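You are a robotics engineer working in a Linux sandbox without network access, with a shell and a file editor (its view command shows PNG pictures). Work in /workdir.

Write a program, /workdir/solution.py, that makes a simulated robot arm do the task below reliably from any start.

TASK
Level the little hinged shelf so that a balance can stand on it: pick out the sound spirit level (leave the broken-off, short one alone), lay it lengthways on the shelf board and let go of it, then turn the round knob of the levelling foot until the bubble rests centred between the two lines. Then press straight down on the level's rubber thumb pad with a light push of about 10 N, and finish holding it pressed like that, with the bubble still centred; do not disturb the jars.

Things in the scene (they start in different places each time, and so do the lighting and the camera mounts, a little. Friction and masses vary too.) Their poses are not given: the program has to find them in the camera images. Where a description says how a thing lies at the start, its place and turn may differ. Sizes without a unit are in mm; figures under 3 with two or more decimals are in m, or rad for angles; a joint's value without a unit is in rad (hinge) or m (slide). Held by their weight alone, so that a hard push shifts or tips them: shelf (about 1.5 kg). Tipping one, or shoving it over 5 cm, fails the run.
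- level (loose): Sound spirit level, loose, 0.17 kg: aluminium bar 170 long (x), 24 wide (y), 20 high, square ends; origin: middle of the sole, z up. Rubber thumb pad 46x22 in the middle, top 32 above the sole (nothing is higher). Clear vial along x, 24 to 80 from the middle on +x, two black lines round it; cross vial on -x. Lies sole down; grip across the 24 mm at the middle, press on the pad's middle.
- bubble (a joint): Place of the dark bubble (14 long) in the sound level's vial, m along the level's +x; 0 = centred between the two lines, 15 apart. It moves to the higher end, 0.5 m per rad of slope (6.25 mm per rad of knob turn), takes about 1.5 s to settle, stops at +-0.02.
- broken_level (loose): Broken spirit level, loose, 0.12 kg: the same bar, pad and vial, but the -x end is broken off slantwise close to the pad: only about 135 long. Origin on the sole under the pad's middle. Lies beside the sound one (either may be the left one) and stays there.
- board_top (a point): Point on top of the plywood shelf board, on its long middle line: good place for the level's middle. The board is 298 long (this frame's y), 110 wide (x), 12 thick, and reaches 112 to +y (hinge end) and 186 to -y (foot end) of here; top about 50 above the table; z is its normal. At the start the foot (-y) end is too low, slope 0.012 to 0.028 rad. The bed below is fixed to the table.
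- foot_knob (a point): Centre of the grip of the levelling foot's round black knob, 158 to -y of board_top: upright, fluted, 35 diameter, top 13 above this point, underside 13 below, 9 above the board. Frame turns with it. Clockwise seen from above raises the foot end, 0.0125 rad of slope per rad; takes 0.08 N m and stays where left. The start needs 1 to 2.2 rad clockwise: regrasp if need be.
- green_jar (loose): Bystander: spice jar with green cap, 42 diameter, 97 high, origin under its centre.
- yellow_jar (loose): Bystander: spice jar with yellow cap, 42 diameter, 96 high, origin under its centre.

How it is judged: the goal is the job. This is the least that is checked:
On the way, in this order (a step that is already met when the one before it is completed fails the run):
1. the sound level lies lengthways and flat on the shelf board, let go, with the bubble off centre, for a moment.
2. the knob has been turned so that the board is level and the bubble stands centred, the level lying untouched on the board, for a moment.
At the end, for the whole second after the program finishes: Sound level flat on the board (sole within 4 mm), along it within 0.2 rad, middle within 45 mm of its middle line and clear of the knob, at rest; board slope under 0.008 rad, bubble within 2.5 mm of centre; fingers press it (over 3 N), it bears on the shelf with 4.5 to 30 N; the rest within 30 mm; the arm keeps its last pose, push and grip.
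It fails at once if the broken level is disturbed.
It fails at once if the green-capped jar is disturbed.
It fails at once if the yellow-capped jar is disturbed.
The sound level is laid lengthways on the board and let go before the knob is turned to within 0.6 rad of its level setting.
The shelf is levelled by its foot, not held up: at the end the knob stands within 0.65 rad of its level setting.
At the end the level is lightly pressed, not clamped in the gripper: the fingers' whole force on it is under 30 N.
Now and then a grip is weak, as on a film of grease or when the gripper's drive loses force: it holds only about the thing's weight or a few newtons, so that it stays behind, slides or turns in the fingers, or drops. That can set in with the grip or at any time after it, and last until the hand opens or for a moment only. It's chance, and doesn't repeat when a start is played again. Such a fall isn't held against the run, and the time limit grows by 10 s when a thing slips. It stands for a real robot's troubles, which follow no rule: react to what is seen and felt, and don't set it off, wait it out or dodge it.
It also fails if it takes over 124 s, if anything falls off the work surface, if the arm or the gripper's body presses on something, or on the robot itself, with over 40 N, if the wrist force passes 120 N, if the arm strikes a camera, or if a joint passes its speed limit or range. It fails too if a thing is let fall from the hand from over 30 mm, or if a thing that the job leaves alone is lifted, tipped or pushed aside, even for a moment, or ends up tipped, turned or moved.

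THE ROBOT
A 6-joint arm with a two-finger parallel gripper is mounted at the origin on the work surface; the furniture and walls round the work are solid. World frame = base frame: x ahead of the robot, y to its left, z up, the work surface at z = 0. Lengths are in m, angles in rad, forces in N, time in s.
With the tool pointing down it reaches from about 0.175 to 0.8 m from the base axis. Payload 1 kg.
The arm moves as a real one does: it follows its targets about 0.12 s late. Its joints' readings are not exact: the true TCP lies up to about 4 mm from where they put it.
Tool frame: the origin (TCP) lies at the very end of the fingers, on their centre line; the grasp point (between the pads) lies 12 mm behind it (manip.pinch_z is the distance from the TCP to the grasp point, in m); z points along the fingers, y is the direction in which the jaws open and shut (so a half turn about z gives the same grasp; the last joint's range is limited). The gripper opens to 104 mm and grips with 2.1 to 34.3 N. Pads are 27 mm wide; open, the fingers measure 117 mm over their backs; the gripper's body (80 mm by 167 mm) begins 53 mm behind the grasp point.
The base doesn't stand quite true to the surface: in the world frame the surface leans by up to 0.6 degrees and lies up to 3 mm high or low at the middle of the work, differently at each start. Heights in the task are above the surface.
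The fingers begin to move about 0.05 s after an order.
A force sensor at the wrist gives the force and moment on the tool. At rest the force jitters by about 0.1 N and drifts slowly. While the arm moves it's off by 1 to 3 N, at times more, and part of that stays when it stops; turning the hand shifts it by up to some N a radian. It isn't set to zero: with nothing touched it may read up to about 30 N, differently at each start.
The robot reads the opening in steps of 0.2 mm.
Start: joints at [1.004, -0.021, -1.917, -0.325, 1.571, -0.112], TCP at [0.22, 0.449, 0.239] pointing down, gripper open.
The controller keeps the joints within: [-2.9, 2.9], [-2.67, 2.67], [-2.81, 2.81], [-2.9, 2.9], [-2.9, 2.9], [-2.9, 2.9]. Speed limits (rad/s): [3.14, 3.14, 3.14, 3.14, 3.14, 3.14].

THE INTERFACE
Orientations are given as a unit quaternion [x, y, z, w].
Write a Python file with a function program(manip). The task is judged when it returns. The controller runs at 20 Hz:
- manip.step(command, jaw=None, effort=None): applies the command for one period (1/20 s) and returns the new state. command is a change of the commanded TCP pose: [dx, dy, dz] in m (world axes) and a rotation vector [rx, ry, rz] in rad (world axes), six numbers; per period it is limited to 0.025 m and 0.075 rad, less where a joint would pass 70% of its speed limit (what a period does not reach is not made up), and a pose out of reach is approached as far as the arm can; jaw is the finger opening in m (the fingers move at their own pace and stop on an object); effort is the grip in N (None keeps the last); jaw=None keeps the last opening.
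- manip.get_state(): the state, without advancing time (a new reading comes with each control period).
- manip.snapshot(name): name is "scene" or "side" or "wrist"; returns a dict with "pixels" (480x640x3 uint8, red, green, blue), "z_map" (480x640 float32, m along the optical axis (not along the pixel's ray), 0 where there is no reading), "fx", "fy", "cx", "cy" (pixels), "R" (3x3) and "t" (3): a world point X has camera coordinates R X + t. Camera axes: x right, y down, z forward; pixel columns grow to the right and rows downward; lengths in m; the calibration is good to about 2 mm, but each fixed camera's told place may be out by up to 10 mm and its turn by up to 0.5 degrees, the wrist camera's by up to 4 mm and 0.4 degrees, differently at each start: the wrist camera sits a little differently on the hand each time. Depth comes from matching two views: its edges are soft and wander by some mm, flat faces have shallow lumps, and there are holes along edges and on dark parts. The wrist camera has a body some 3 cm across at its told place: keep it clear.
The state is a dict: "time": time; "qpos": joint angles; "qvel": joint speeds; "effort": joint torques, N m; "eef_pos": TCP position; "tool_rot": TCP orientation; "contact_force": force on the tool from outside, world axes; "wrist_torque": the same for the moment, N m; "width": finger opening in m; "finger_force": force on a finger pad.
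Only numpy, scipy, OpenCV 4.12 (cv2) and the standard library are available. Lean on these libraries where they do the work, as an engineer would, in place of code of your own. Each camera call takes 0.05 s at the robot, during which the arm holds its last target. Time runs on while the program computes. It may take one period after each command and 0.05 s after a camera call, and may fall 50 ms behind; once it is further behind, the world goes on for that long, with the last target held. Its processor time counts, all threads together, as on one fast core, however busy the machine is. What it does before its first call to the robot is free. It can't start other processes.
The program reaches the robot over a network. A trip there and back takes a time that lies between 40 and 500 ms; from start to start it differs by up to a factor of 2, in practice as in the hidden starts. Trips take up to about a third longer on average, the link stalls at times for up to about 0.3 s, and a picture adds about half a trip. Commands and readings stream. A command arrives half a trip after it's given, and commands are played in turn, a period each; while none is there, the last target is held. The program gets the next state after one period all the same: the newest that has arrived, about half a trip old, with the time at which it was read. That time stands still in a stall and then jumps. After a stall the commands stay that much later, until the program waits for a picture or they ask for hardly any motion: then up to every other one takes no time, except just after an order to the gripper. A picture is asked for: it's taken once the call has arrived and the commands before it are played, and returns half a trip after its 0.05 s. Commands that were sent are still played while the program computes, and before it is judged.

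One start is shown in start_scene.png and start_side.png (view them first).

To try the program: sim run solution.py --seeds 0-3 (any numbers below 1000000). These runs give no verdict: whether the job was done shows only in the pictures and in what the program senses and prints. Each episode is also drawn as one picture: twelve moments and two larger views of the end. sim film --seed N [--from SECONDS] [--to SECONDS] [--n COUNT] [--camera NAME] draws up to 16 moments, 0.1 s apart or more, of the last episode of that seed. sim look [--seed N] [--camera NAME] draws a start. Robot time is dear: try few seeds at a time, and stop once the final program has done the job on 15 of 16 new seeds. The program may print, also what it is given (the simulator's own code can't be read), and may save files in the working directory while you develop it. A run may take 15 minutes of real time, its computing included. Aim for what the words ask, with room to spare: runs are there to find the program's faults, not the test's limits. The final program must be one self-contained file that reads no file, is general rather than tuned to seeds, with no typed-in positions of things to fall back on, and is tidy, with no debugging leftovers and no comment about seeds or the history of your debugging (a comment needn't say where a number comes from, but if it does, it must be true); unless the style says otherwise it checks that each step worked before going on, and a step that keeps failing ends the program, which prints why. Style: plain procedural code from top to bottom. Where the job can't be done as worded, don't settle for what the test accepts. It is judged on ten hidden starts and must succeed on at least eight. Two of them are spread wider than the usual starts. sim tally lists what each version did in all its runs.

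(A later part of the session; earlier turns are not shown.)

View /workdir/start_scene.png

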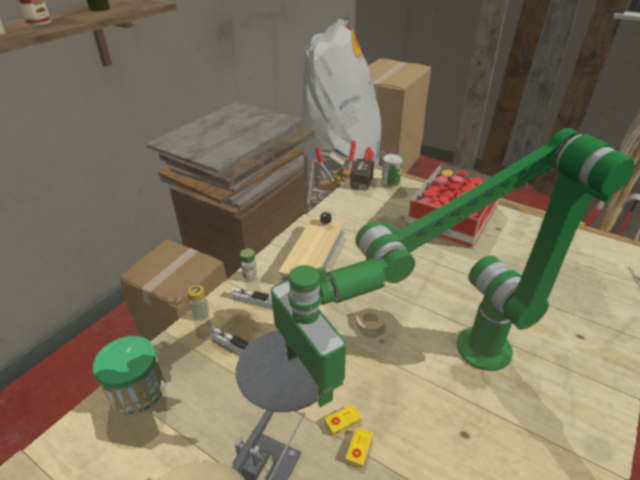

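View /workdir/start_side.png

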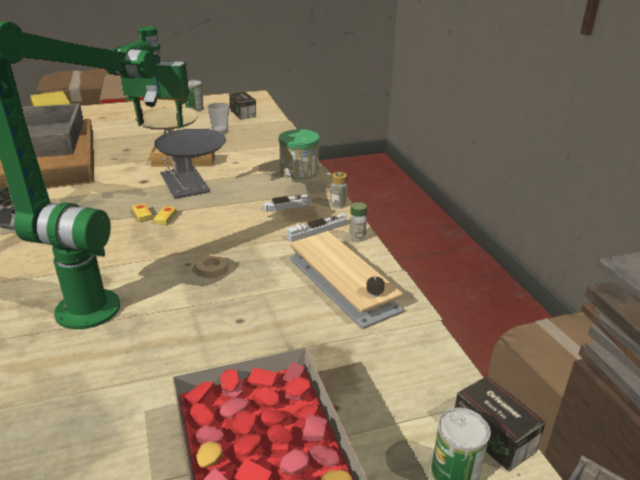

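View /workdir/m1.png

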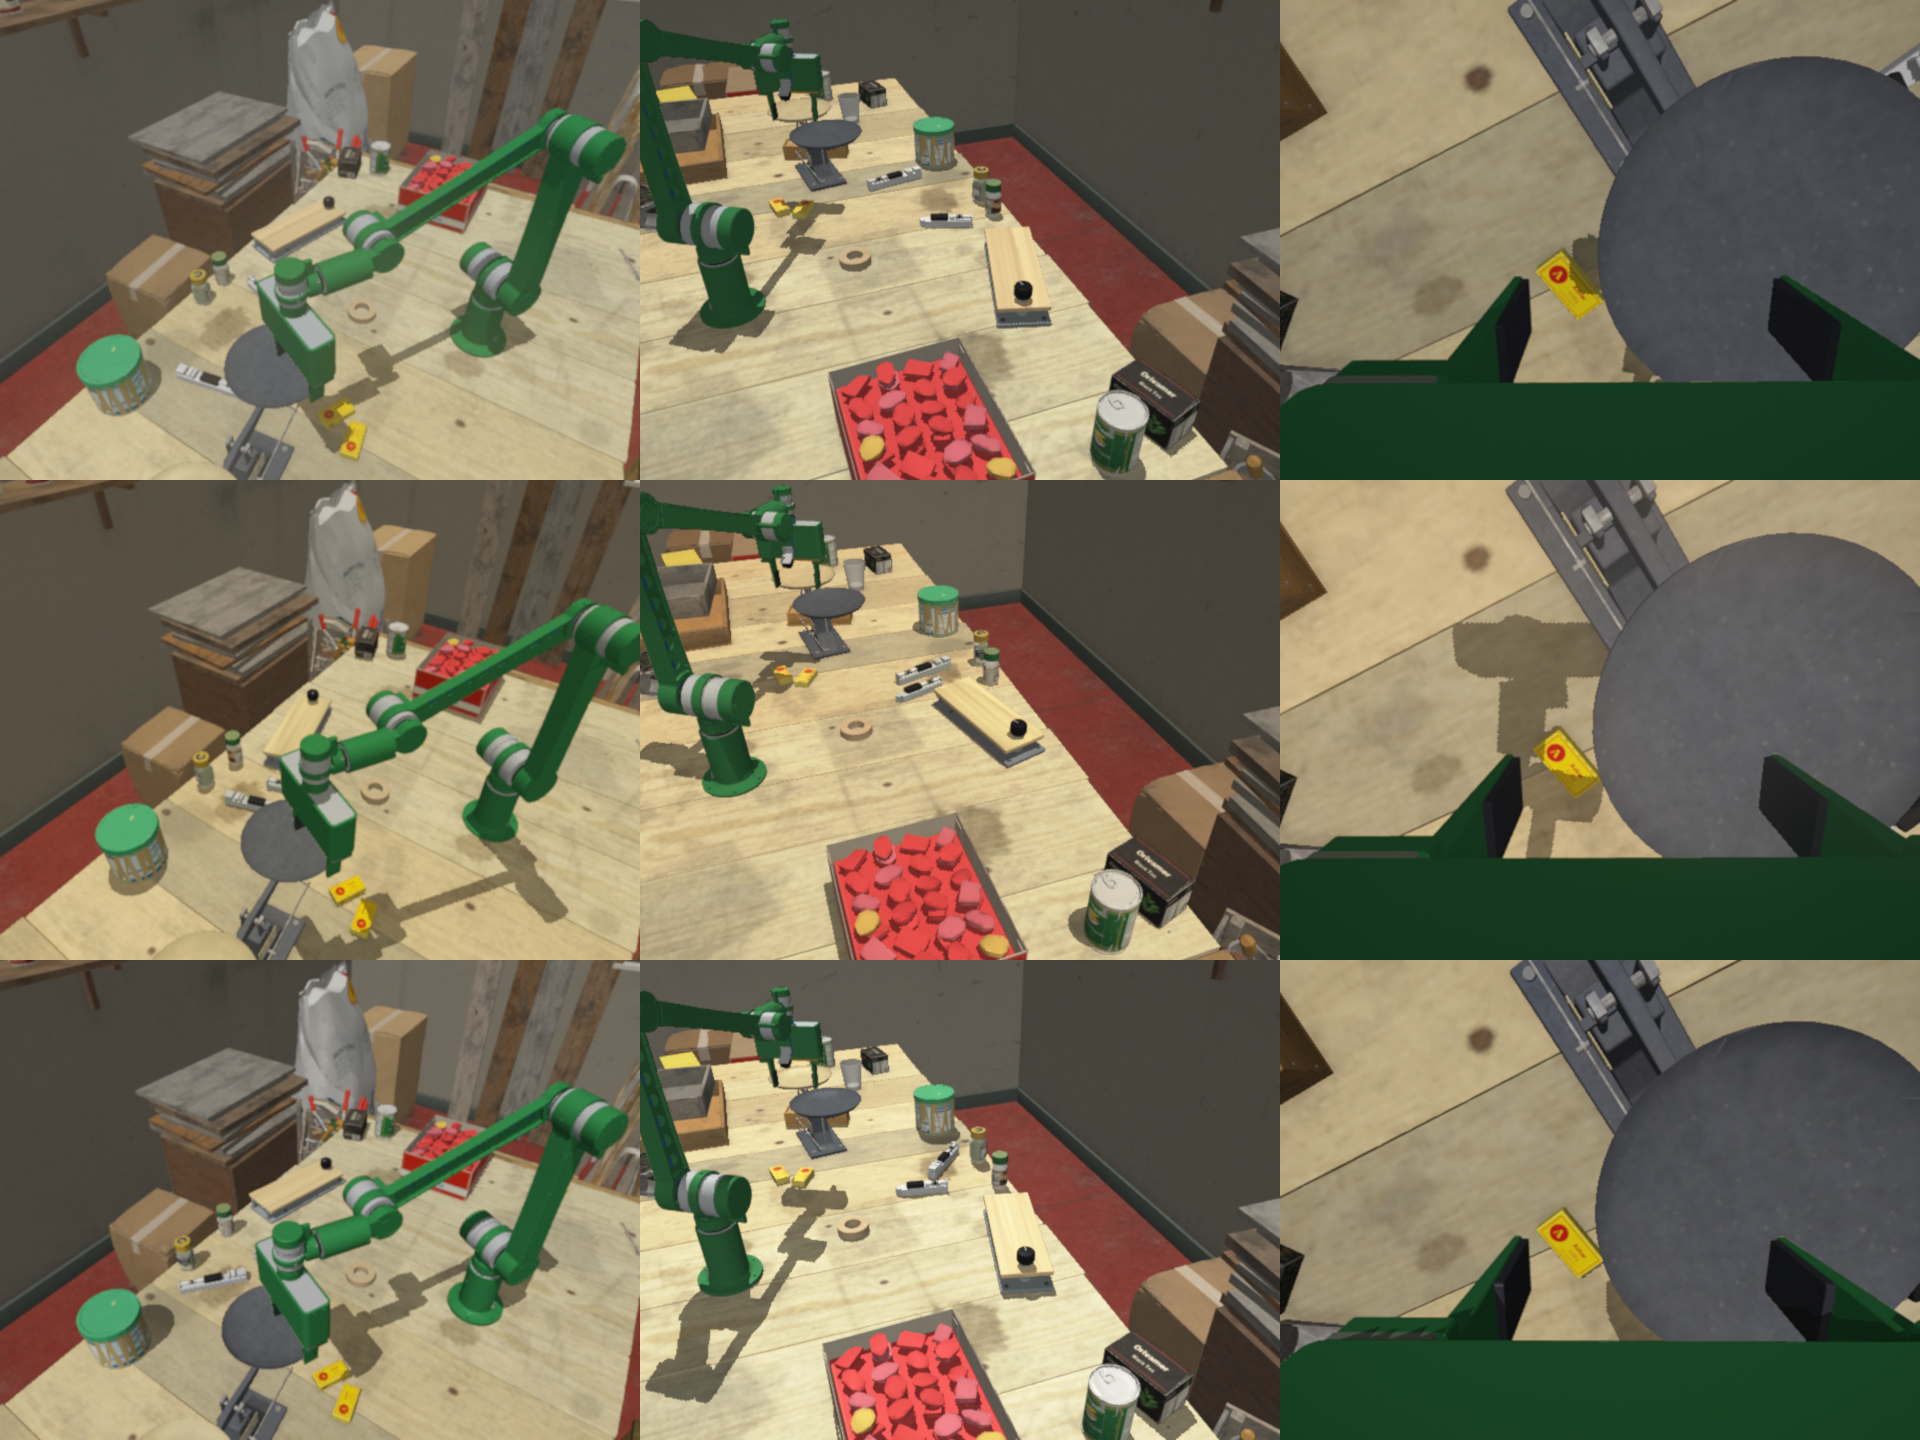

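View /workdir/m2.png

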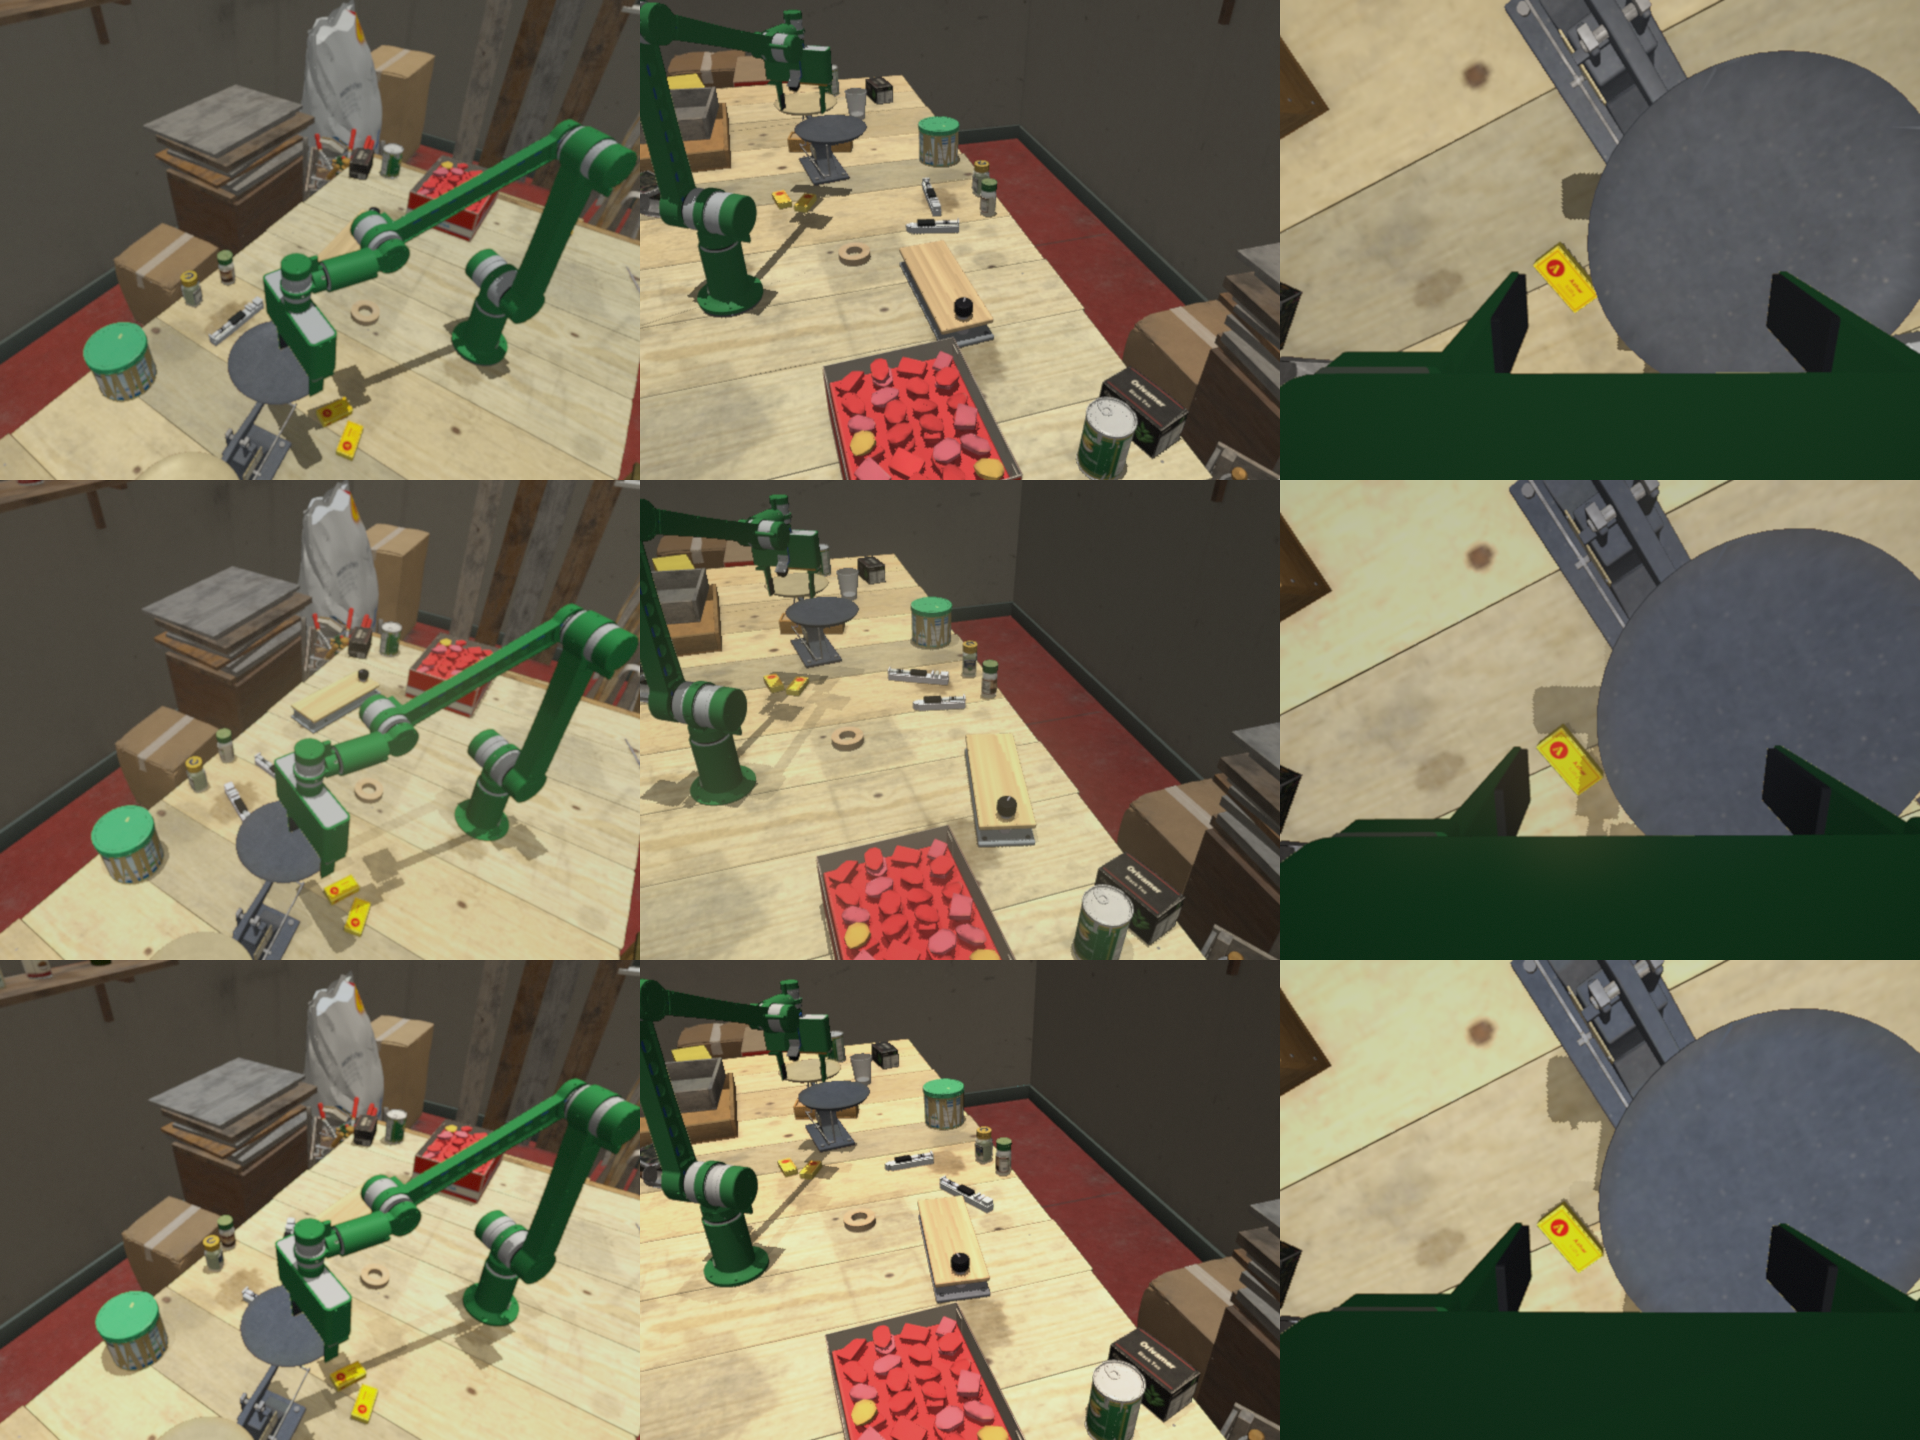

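```bash
cd /workdir; mkdir -p d; cat > probe.py <<'E'
import numpy as np, pickle, time
from scipy.spatial.transform import Rotation as Rot
def program(manip):
    s=manip.get_state(); print(s, manip.pinch_z)
    out=[]
    def snap(n):
        t0=manip.get_state()['time']; im=manip.snapshot(n); st=manip.get_state(); out.append((n,im,st)); print(n,t0,st['time'])
    for n in ('scene','side','wrist'): snap(n)
    p=np.array(s['eef_pos']); R=Rot.from_quat(s['tool_rot'])
    w=out[-1][1]; Rc=np.array(w['R']); c=-Rc.T@np.array(w['t'])
    print('tool',R.as_matrix().round(3)); print('cam in tool',R.inv().apply(c-p), (R.as_matrix().T@Rc.T).round(3), w['fx'],w['fy'],w['cx'],w['cy'])
    def go(P,Q):
        nonlocal p,R
        d=np.array(P)-p; r=(Q*R.inv()).as_rotvec()
        n=int(max(np.linalg.norm(d)/0.012,np.linalg.norm(r)/0.05))+2
        u=np.linspace(0,1,n+1); u=np.diff(u*u*(3-2*u))
        for k in u: st=manip.step(np.r_[d*k,r*k])
        p=np.array(P);R=Q
        for i in range(12): st=manip.step(np.zeros(6))
        print(st['time'],np.round(st['eef_pos'],4),np.round(st['qpos'],3),np.round(st['contact_force'],2),(Rot.from_quat(st['tool_rot'])*R.inv()).as_rotvec().round(4))
    def down(a): return Rot.from_euler('z',a)*Rot.from_euler('x',np.pi)
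    a0=np.arctan2(R.as_matrix()[1,0],R.as_matrix()[0,0]); print('a0',a0)
    go(p+[0,0,0.03],R)
    for P in ([0.42,0.25,0.27],[0.42,0.25,0.17],[0.45,0.1,0.2],[0.45,-0.1,0.27],[0.45,-0.15,0.17]):
        go(P,down(a0)); snap('wrist')
    snap('scene');snap('side')
    pickle.dump(out,open('d/probe_%d.pkl'%int(time.time()*1000%1e8),'wb'))
E
sim run probe.py --seeds 0; ls d
```

```text
seed 0: ran (12.83 s)
  peaks (forces smoothed over 0.04 s; joint_speed as a share of its limit): {'wrist_N': 1.29, 'joint_speed': 0.26}
  printed:
    {'time': 0.0, 'qpos': array([ 1.00628496, -0.02056607, -1.91655109, -0.32009527,  1.57237796,
           -0.11185106]), 'qvel': array([ 0.00093408, -0.00091771, -0.00138493, -0.00044493, -0.00206169,
           -0.00037165]), 'effort': array([-1.66388551e-02, -1.06444606e+01,  1.01218620e+01, -1.84613970e+00,
           -3.18146688e-03,  1.58274869e-03]), 'eef_pos': array([0.21787828, 0.44891331, 0.23768202]), 'tool_rot': array([ 8.47747857e-01,  5.30392741e-01, -2.63823817e-03,  3.88302729e-04]), 'contact_force': array([  7.0697932 ,  13.56438978, -22.71883692]), 'wrist_torque': array([ 0.32151285, -0.41077967, -0.14464223]), 'finger_force': 0.0, 'width': 0.103766} 0.0115
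    scene 0.0 0.2583
    side 0.2583 0.6333
    wrist 0.6333 1.0
    tool [[ 0.437  0.899 -0.004]
     [ 0.899 -0.437 -0.003]
     [-0.005 -0.002 -1.   ]]
    cam in tool [ 0.06514012 -0.0191939  -0.14704298] [[ 0.001 -0.969 -0.249]
     [ 1.     0.001 -0.   ]
     [ 0.001 -0.249  0.969]] 363.8956972507462 363.8956972507462 322.25999468919446 235.64429151112765
    a0 1.1181372209588278
    1.7667 [0.219  0.4491 0.268 ] [ 1.005 -0.045 -1.855 -0.237  1.571 -0.112] [  7.09  14.16 -23.44] [ 0.0024 -0.0028 -0.0012]
    3.6083 [0.4217 0.2499 0.2709] [ 0.42  -0.078 -1.881 -0.237  1.573 -0.696] [  6.65  13.8  -23.34] [ 0.0046 -0.0037 -0.0025]
    wrist 3.6083 4.0417
    5.1 [0.422  0.2511 0.1718] [ 0.422  0.037 -2.064 -0.538  1.572 -0.695] [  6.55  13.65 -22.97] [ 0.0043 -0.0057 -0.0007]
    wrist 5.1 5.525
    6.825 [0.4515 0.1001 0.2001] [ 0.095 -0.087 -2.095 -0.44   1.576 -1.02 ] [  7.17  13.56 -22.87] [ 0.0052 -0.0024 -0.0034]
    wrist 6.825 7.175
    8.75 [ 0.4518 -0.0992  0.271 ] [-0.34  -0.159 -1.951 -0.224  1.578 -1.456] [  7.54  14.2  -22.71] [ 0.0055 -0.0051 -0.0022]
    wrist 8.75 9.1583
    10.2833 [ 0.4521 -0.1505  0.1717] [-0.441 -0.003 -2.104 -0.534  1.576 -1.556] [  6.86  13.2  -22.8 ] [ 0.0035 -0.0058 -0.0034]
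    wrist 10.2833 10.7
    scene 10.7 11.0917
    side 11.0917 11.4417
seed 0 drawn, picture: /workdir/pics/film_1_0.png
1 run
probe_19086061.pkl
```

```bash
cd /workdir; cat > v.py <<'E'
import pickle,glob,cv2,numpy as np
o=pickle.load(open(glob.glob('d/probe_*')[0],'rb'))
ims=[]
for n,im,st in o[3:8]:
    z=im['z_map'];v,u=np.mgrid[:480,:640]
    P=np.dstack([(u-im['cx'])/im['fx']*z,(v-im['cy'])/im['fy']*z,z]); W=(P-im['t'])@np.array(im['R'])
    h=cv2.applyColorMap(np.clip((W[...,2]+.01)/.1*255,0,255).astype('u1'),cv2.COLORMAP_TURBO);h[z==0]=0
    ims.append(np.hstack([im['pixels'][...,::-1],h]))
cv2.imwrite('m1.png',np.vstack(ims[:3]));cv2.imwrite('m2.png',np.vstack(ims[3:]))
for n,im,st in o[:2]:
    R=np.array(im['R']);print(n,-R.T@im['t'],im['fx'])
    z=im['z_map'];v,u=np.mgrid[:480,:640]
    P=np.dstack([(u-im['cx'])/im['fx']*z,(v-im['cy'])/im['fy']*z,z]); W=(P-im['t'])@np.array(im['R'])
    h=cv2.applyColorMap(np.clip((W[...,2]+.01)/.1*255,0,255).astype('u1'),cv2.COLORMAP_TURBO);h[z==0]=0
    ims.append(np.hstack([im['pixels'][...,::-1],h]))
cv2.imwrite('m2.png',np.vstack(ims[3:]))
E
python3 v.py
```

View /workdir/m1.png

View /workdir/m2.png

```text
scene [-0.07315326  0.82394588  0.92253089] 464.24683582713516
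side [ 0.14655723 -1.07965675  0.77866041] 580.0094542763057
```

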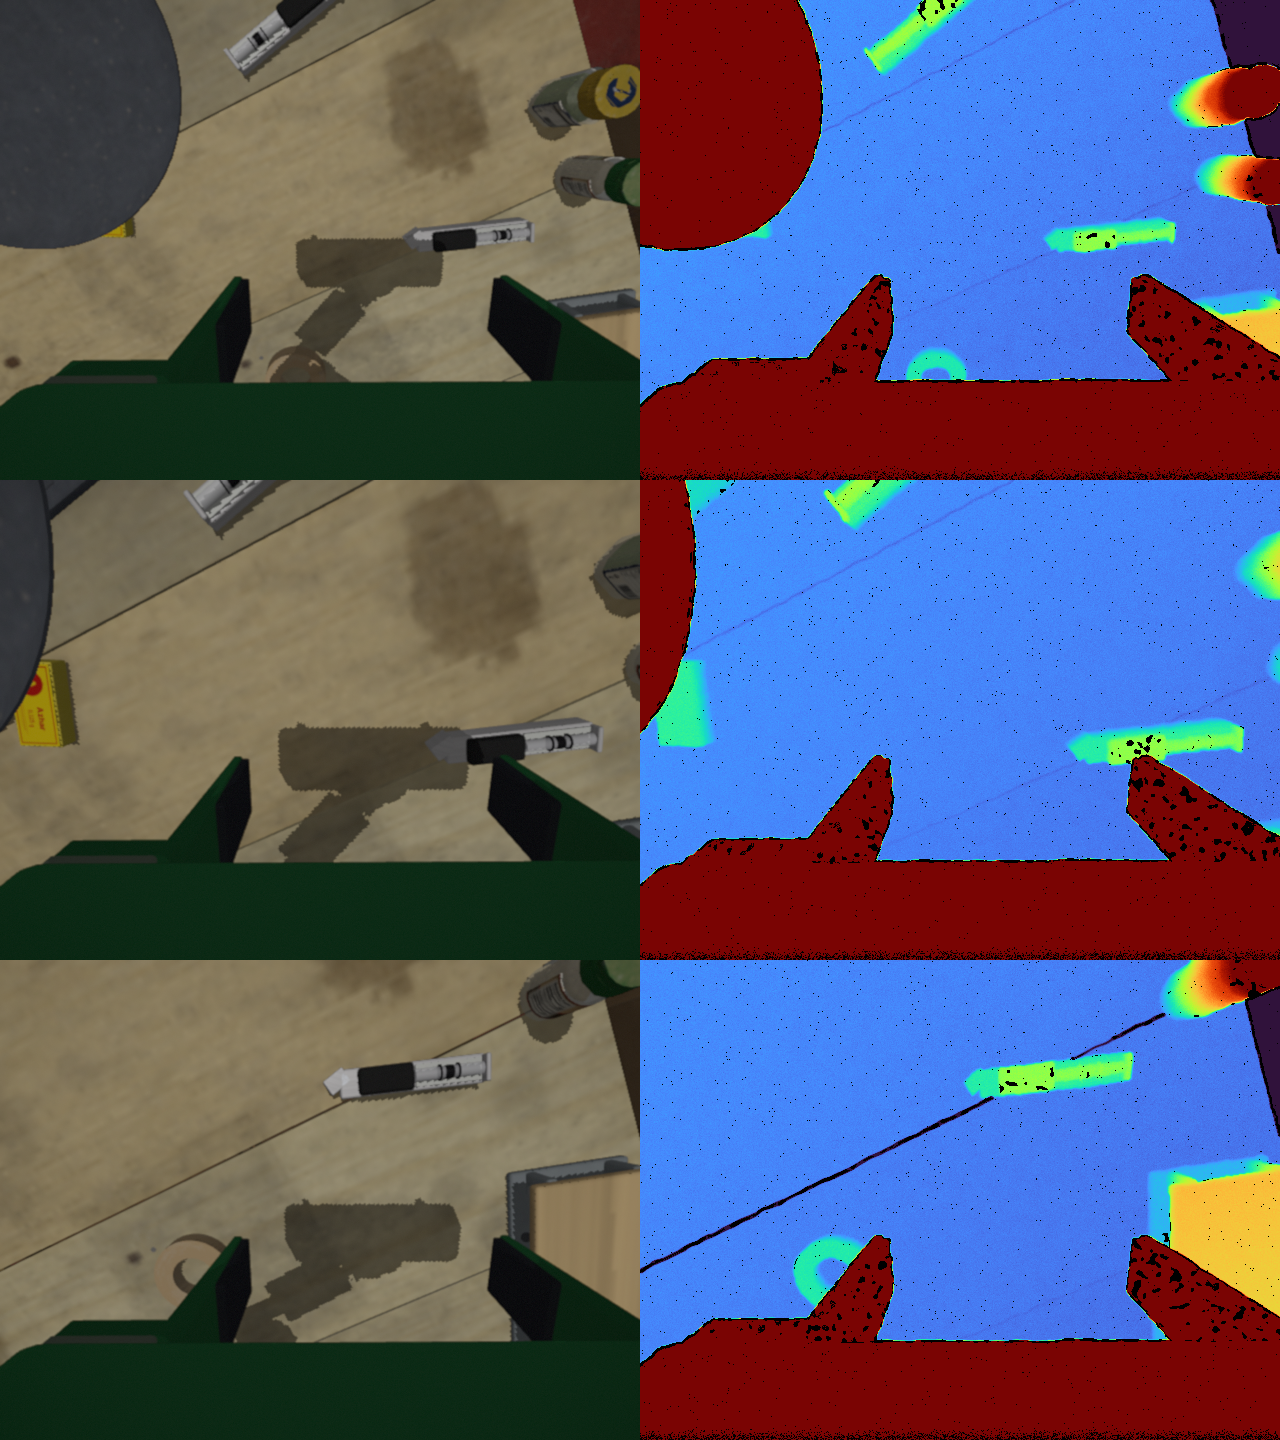

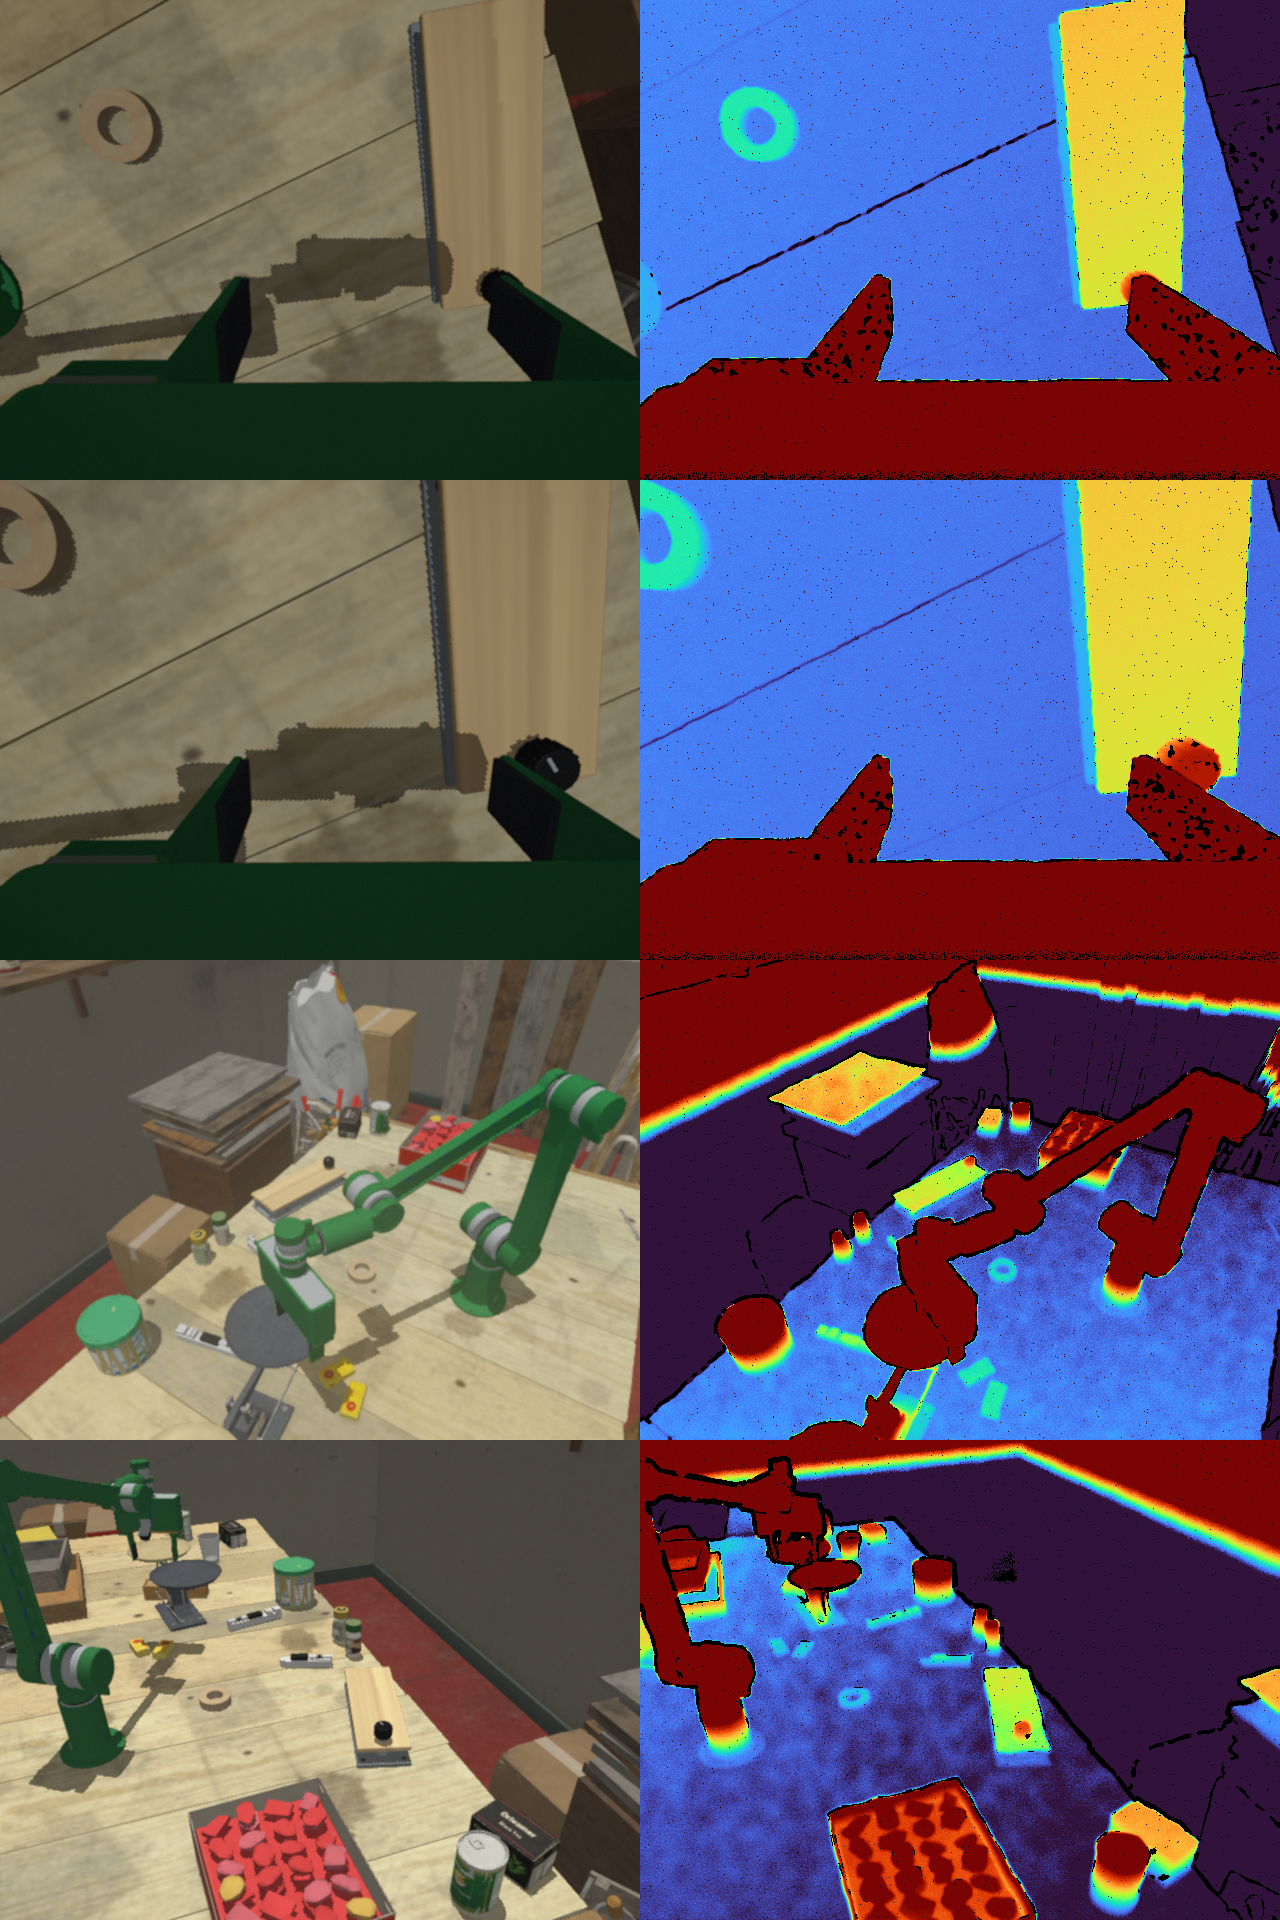

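```bash
cd /workdir; cat > v.py <<'E'
import pickle,glob,cv2,numpy as np
o=pickle.load(open(glob.glob('d/probe_*')[0],'rb'))
def cloud(im):
    z=im['z_map'];v,u=np.mgrid[:480,:640]
    P=np.dstack([(u-im['cx'])/im['fx']*z,(v-im['cy'])/im['fy']*z,z]); W=(P-im['t'])@np.array(im['R'])
    return W[z>0],im['pixels'][z>0]
res=[]
for idx in ([1],[8,9],[2,3,4,5,6,7]):
    H=np.full((700,500),-1.)
    for i in idx:
        W,C=cloud(o[i][1]); m=(W[:,2]<.22)
        if o[i][0]=='wrist': m&=W[:,2]<o[i][2]['eef_pos'][2]-.02
        W=W[m];a=((W[:,0]+0.05)/.002).astype(int);b=((.8-W[:,1])/.002).astype(int);m=(a>=0)&(a<500)&(b>=0)&(b<700)
        np.maximum.at(H,(b[m],a[m]),W[m,2])
    h=cv2.applyColorMap(np.clip((H+.01)/.2*255,0,255).astype('u1'),cv2.COLORMAP_TURBO);h[H<-.5]=0
    for x in np.arange(0,1,.1): cv2.line(h,(int((x+.05)/.002),0),(int((x+.05)/.002),700),(90,90,90)); cv2.putText(h,'%.1f'%x,(int((x+.05)/.002),12),0,.4,(255,255,255))
    for y in np.arange(-.6,.8,.1): cv2.line(h,(0,int((.8-y)/.002)),(500,int((.8-y)/.002)),(90,90,90)); cv2.putText(h,'%.1f'%y,(0,int((.8-y)/.002)),0,.4,(255,255,255))
    res.append(h)
cv2.imwrite('m1.png',np.hstack(res))
a=o[5][1]['pixels'][70:160,310:510,::-1]; b=o[4][1]['pixels'][0:90,150:350,::-1]
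cv2.imwrite('m2.png',cv2.resize(np.vstack([a,b]),None,fx=6,fy=6,interpolation=cv2.INTER_CUBIC))
E
python3 v.py
```

View /workdir/m1.png

View /workdir/m2.png

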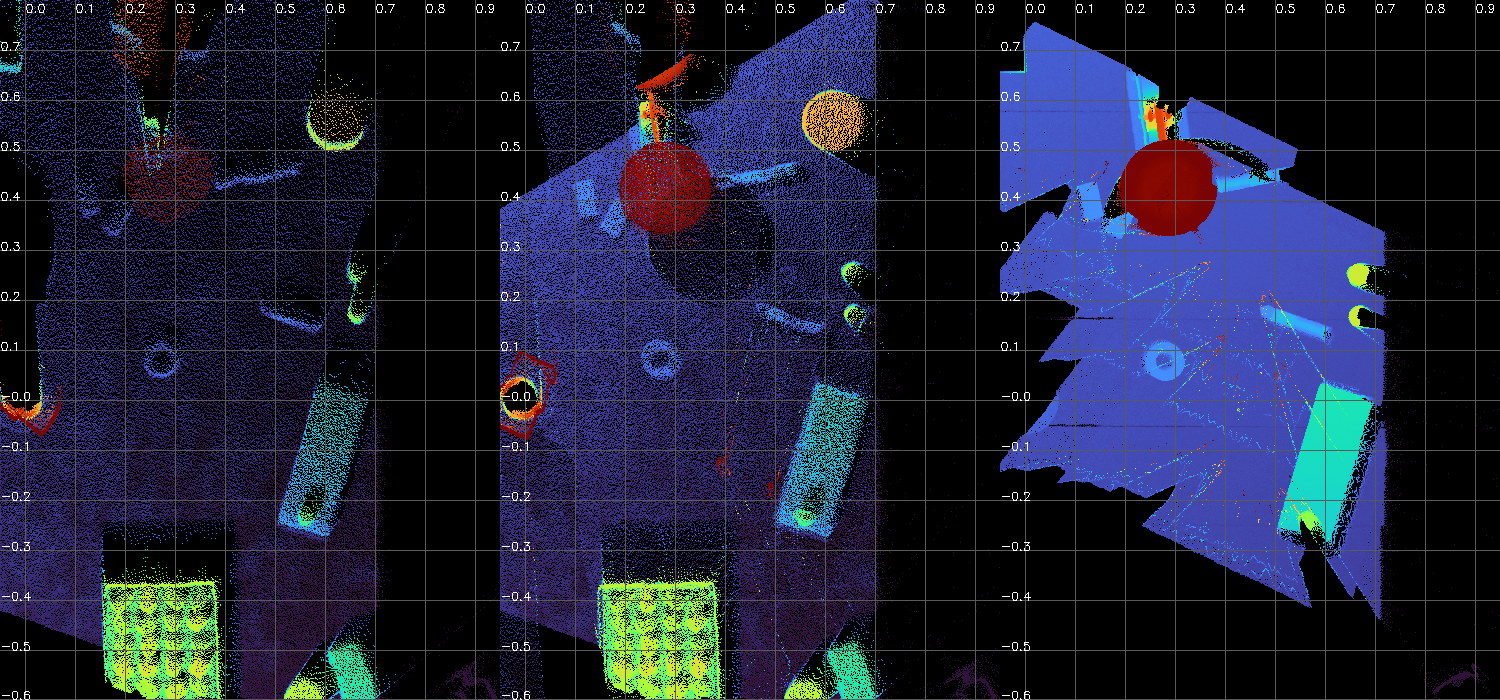

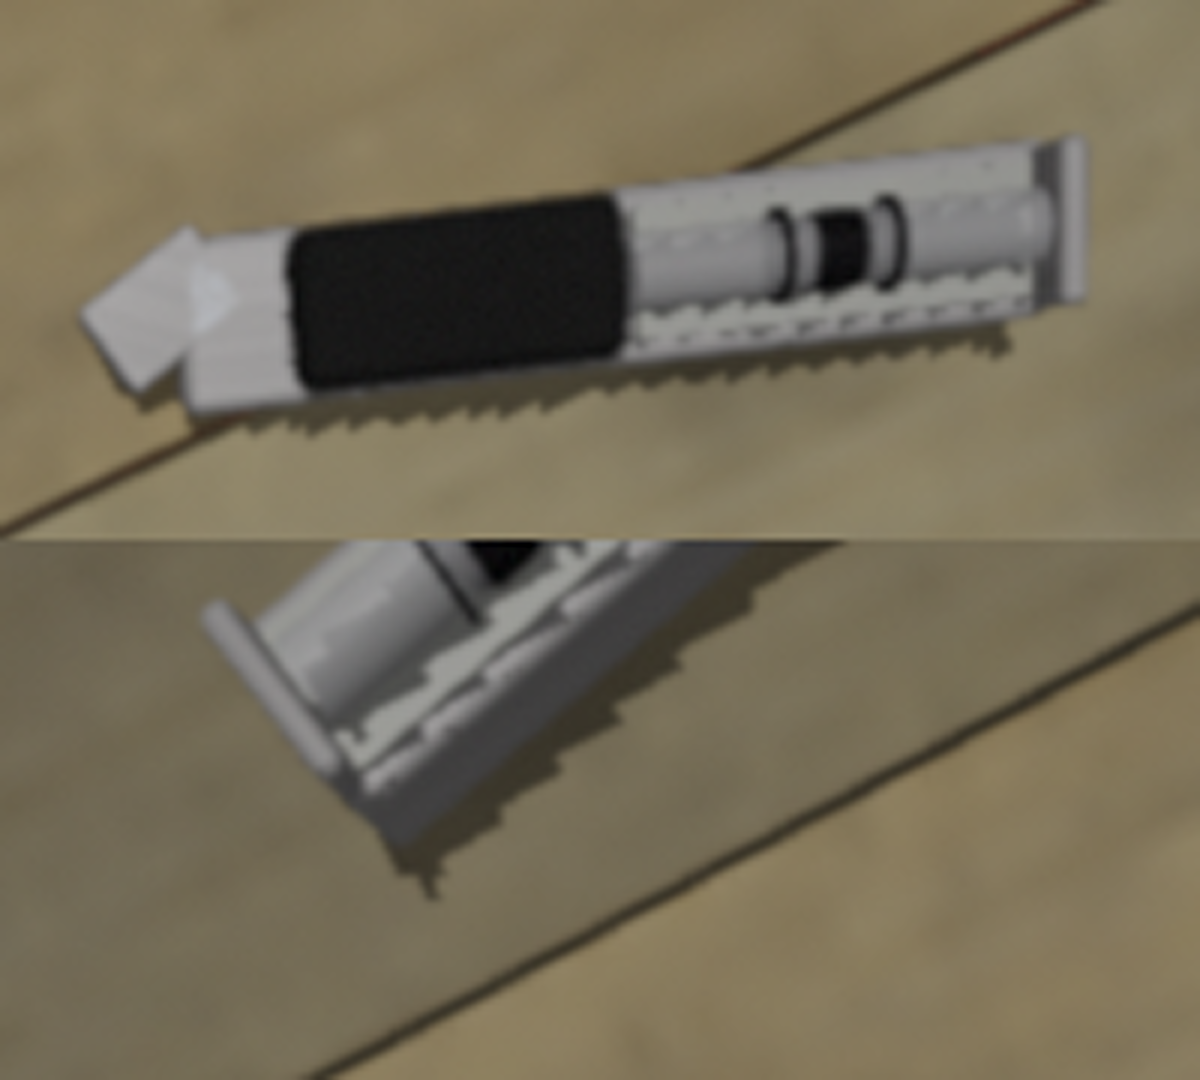

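```bash
cd /workdir; cat > v.py <<'E'
import pickle,glob,cv2,numpy as np
from scipy.spatial.transform import Rotation as Rot
o=pickle.load(open(glob.glob('d/probe_*')[0],'rb'))
def cloud(im):
    z=im['z_map'];v,u=np.mgrid[:480,:640]
    P=np.dstack([(u-im['cx'])/im['fx']*z,(v-im['cy'])/im['fy']*z,z]); W=(P-im['t'])@np.array(im['R'])
    return W[z>0],im['pixels'][z>0]
rows=[]
for idx in ([0,1],[8,9]):
    A=np.full((600,800,3),255,'u1');B=A.copy()
    for i in idx:
        W,C=cloud(o[i][1]); st=o[i][2]; q=st['qpos'][0]
        L=Rot.from_euler('z',-q).apply(W-st['eef_pos']); m=(abs(L[:,1])<.2)&(L[:,0]>-.6)&(L[:,0]<.199)&(L[:,2]>-.05)&(L[:,2]<.549)
        L=L[m];C=C[m][:,::-1]
        A[(549-L[:,2]*1000).astype(int),(L[:,0]*1000+600).astype(int)]=C
        B[(300-L[:,1]*1000).astype(int),(L[:,0]*1000+600).astype(int)]=C
    for I in (A,B):
        for k in range(0,800,100): cv2.line(I,(k,0),(k,600),(200,0,0))
    for k in range(49,600,100): cv2.line(A,(0,k),(800,k),(200,0,0))
    for k in range(0,600,100): cv2.line(B,(0,k),(800,k),(200,0,0))
    rows.append(np.hstack([A,B]))
cv2.imwrite('m1.png',np.vstack(rows))
E
python3 v.py; for s in $(seq 6 25); do sim look --seed $s --camera side; done >/dev/null; python3 - <<'E'
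import cv2,numpy as np
ims=[cv2.resize(cv2.imread(f'/workdir/pics/look_{i}.png')[90:370,130:470],None,fx=1.15,fy=1.15) for i in range(19,39)]
cv2.imwrite('/workdir/m2.png',np.vstack([np.hstack(ims[i:i+5]) for i in range(0,20,5)]))
E
```

View /workdir/m1.png

View /workdir/m2.png

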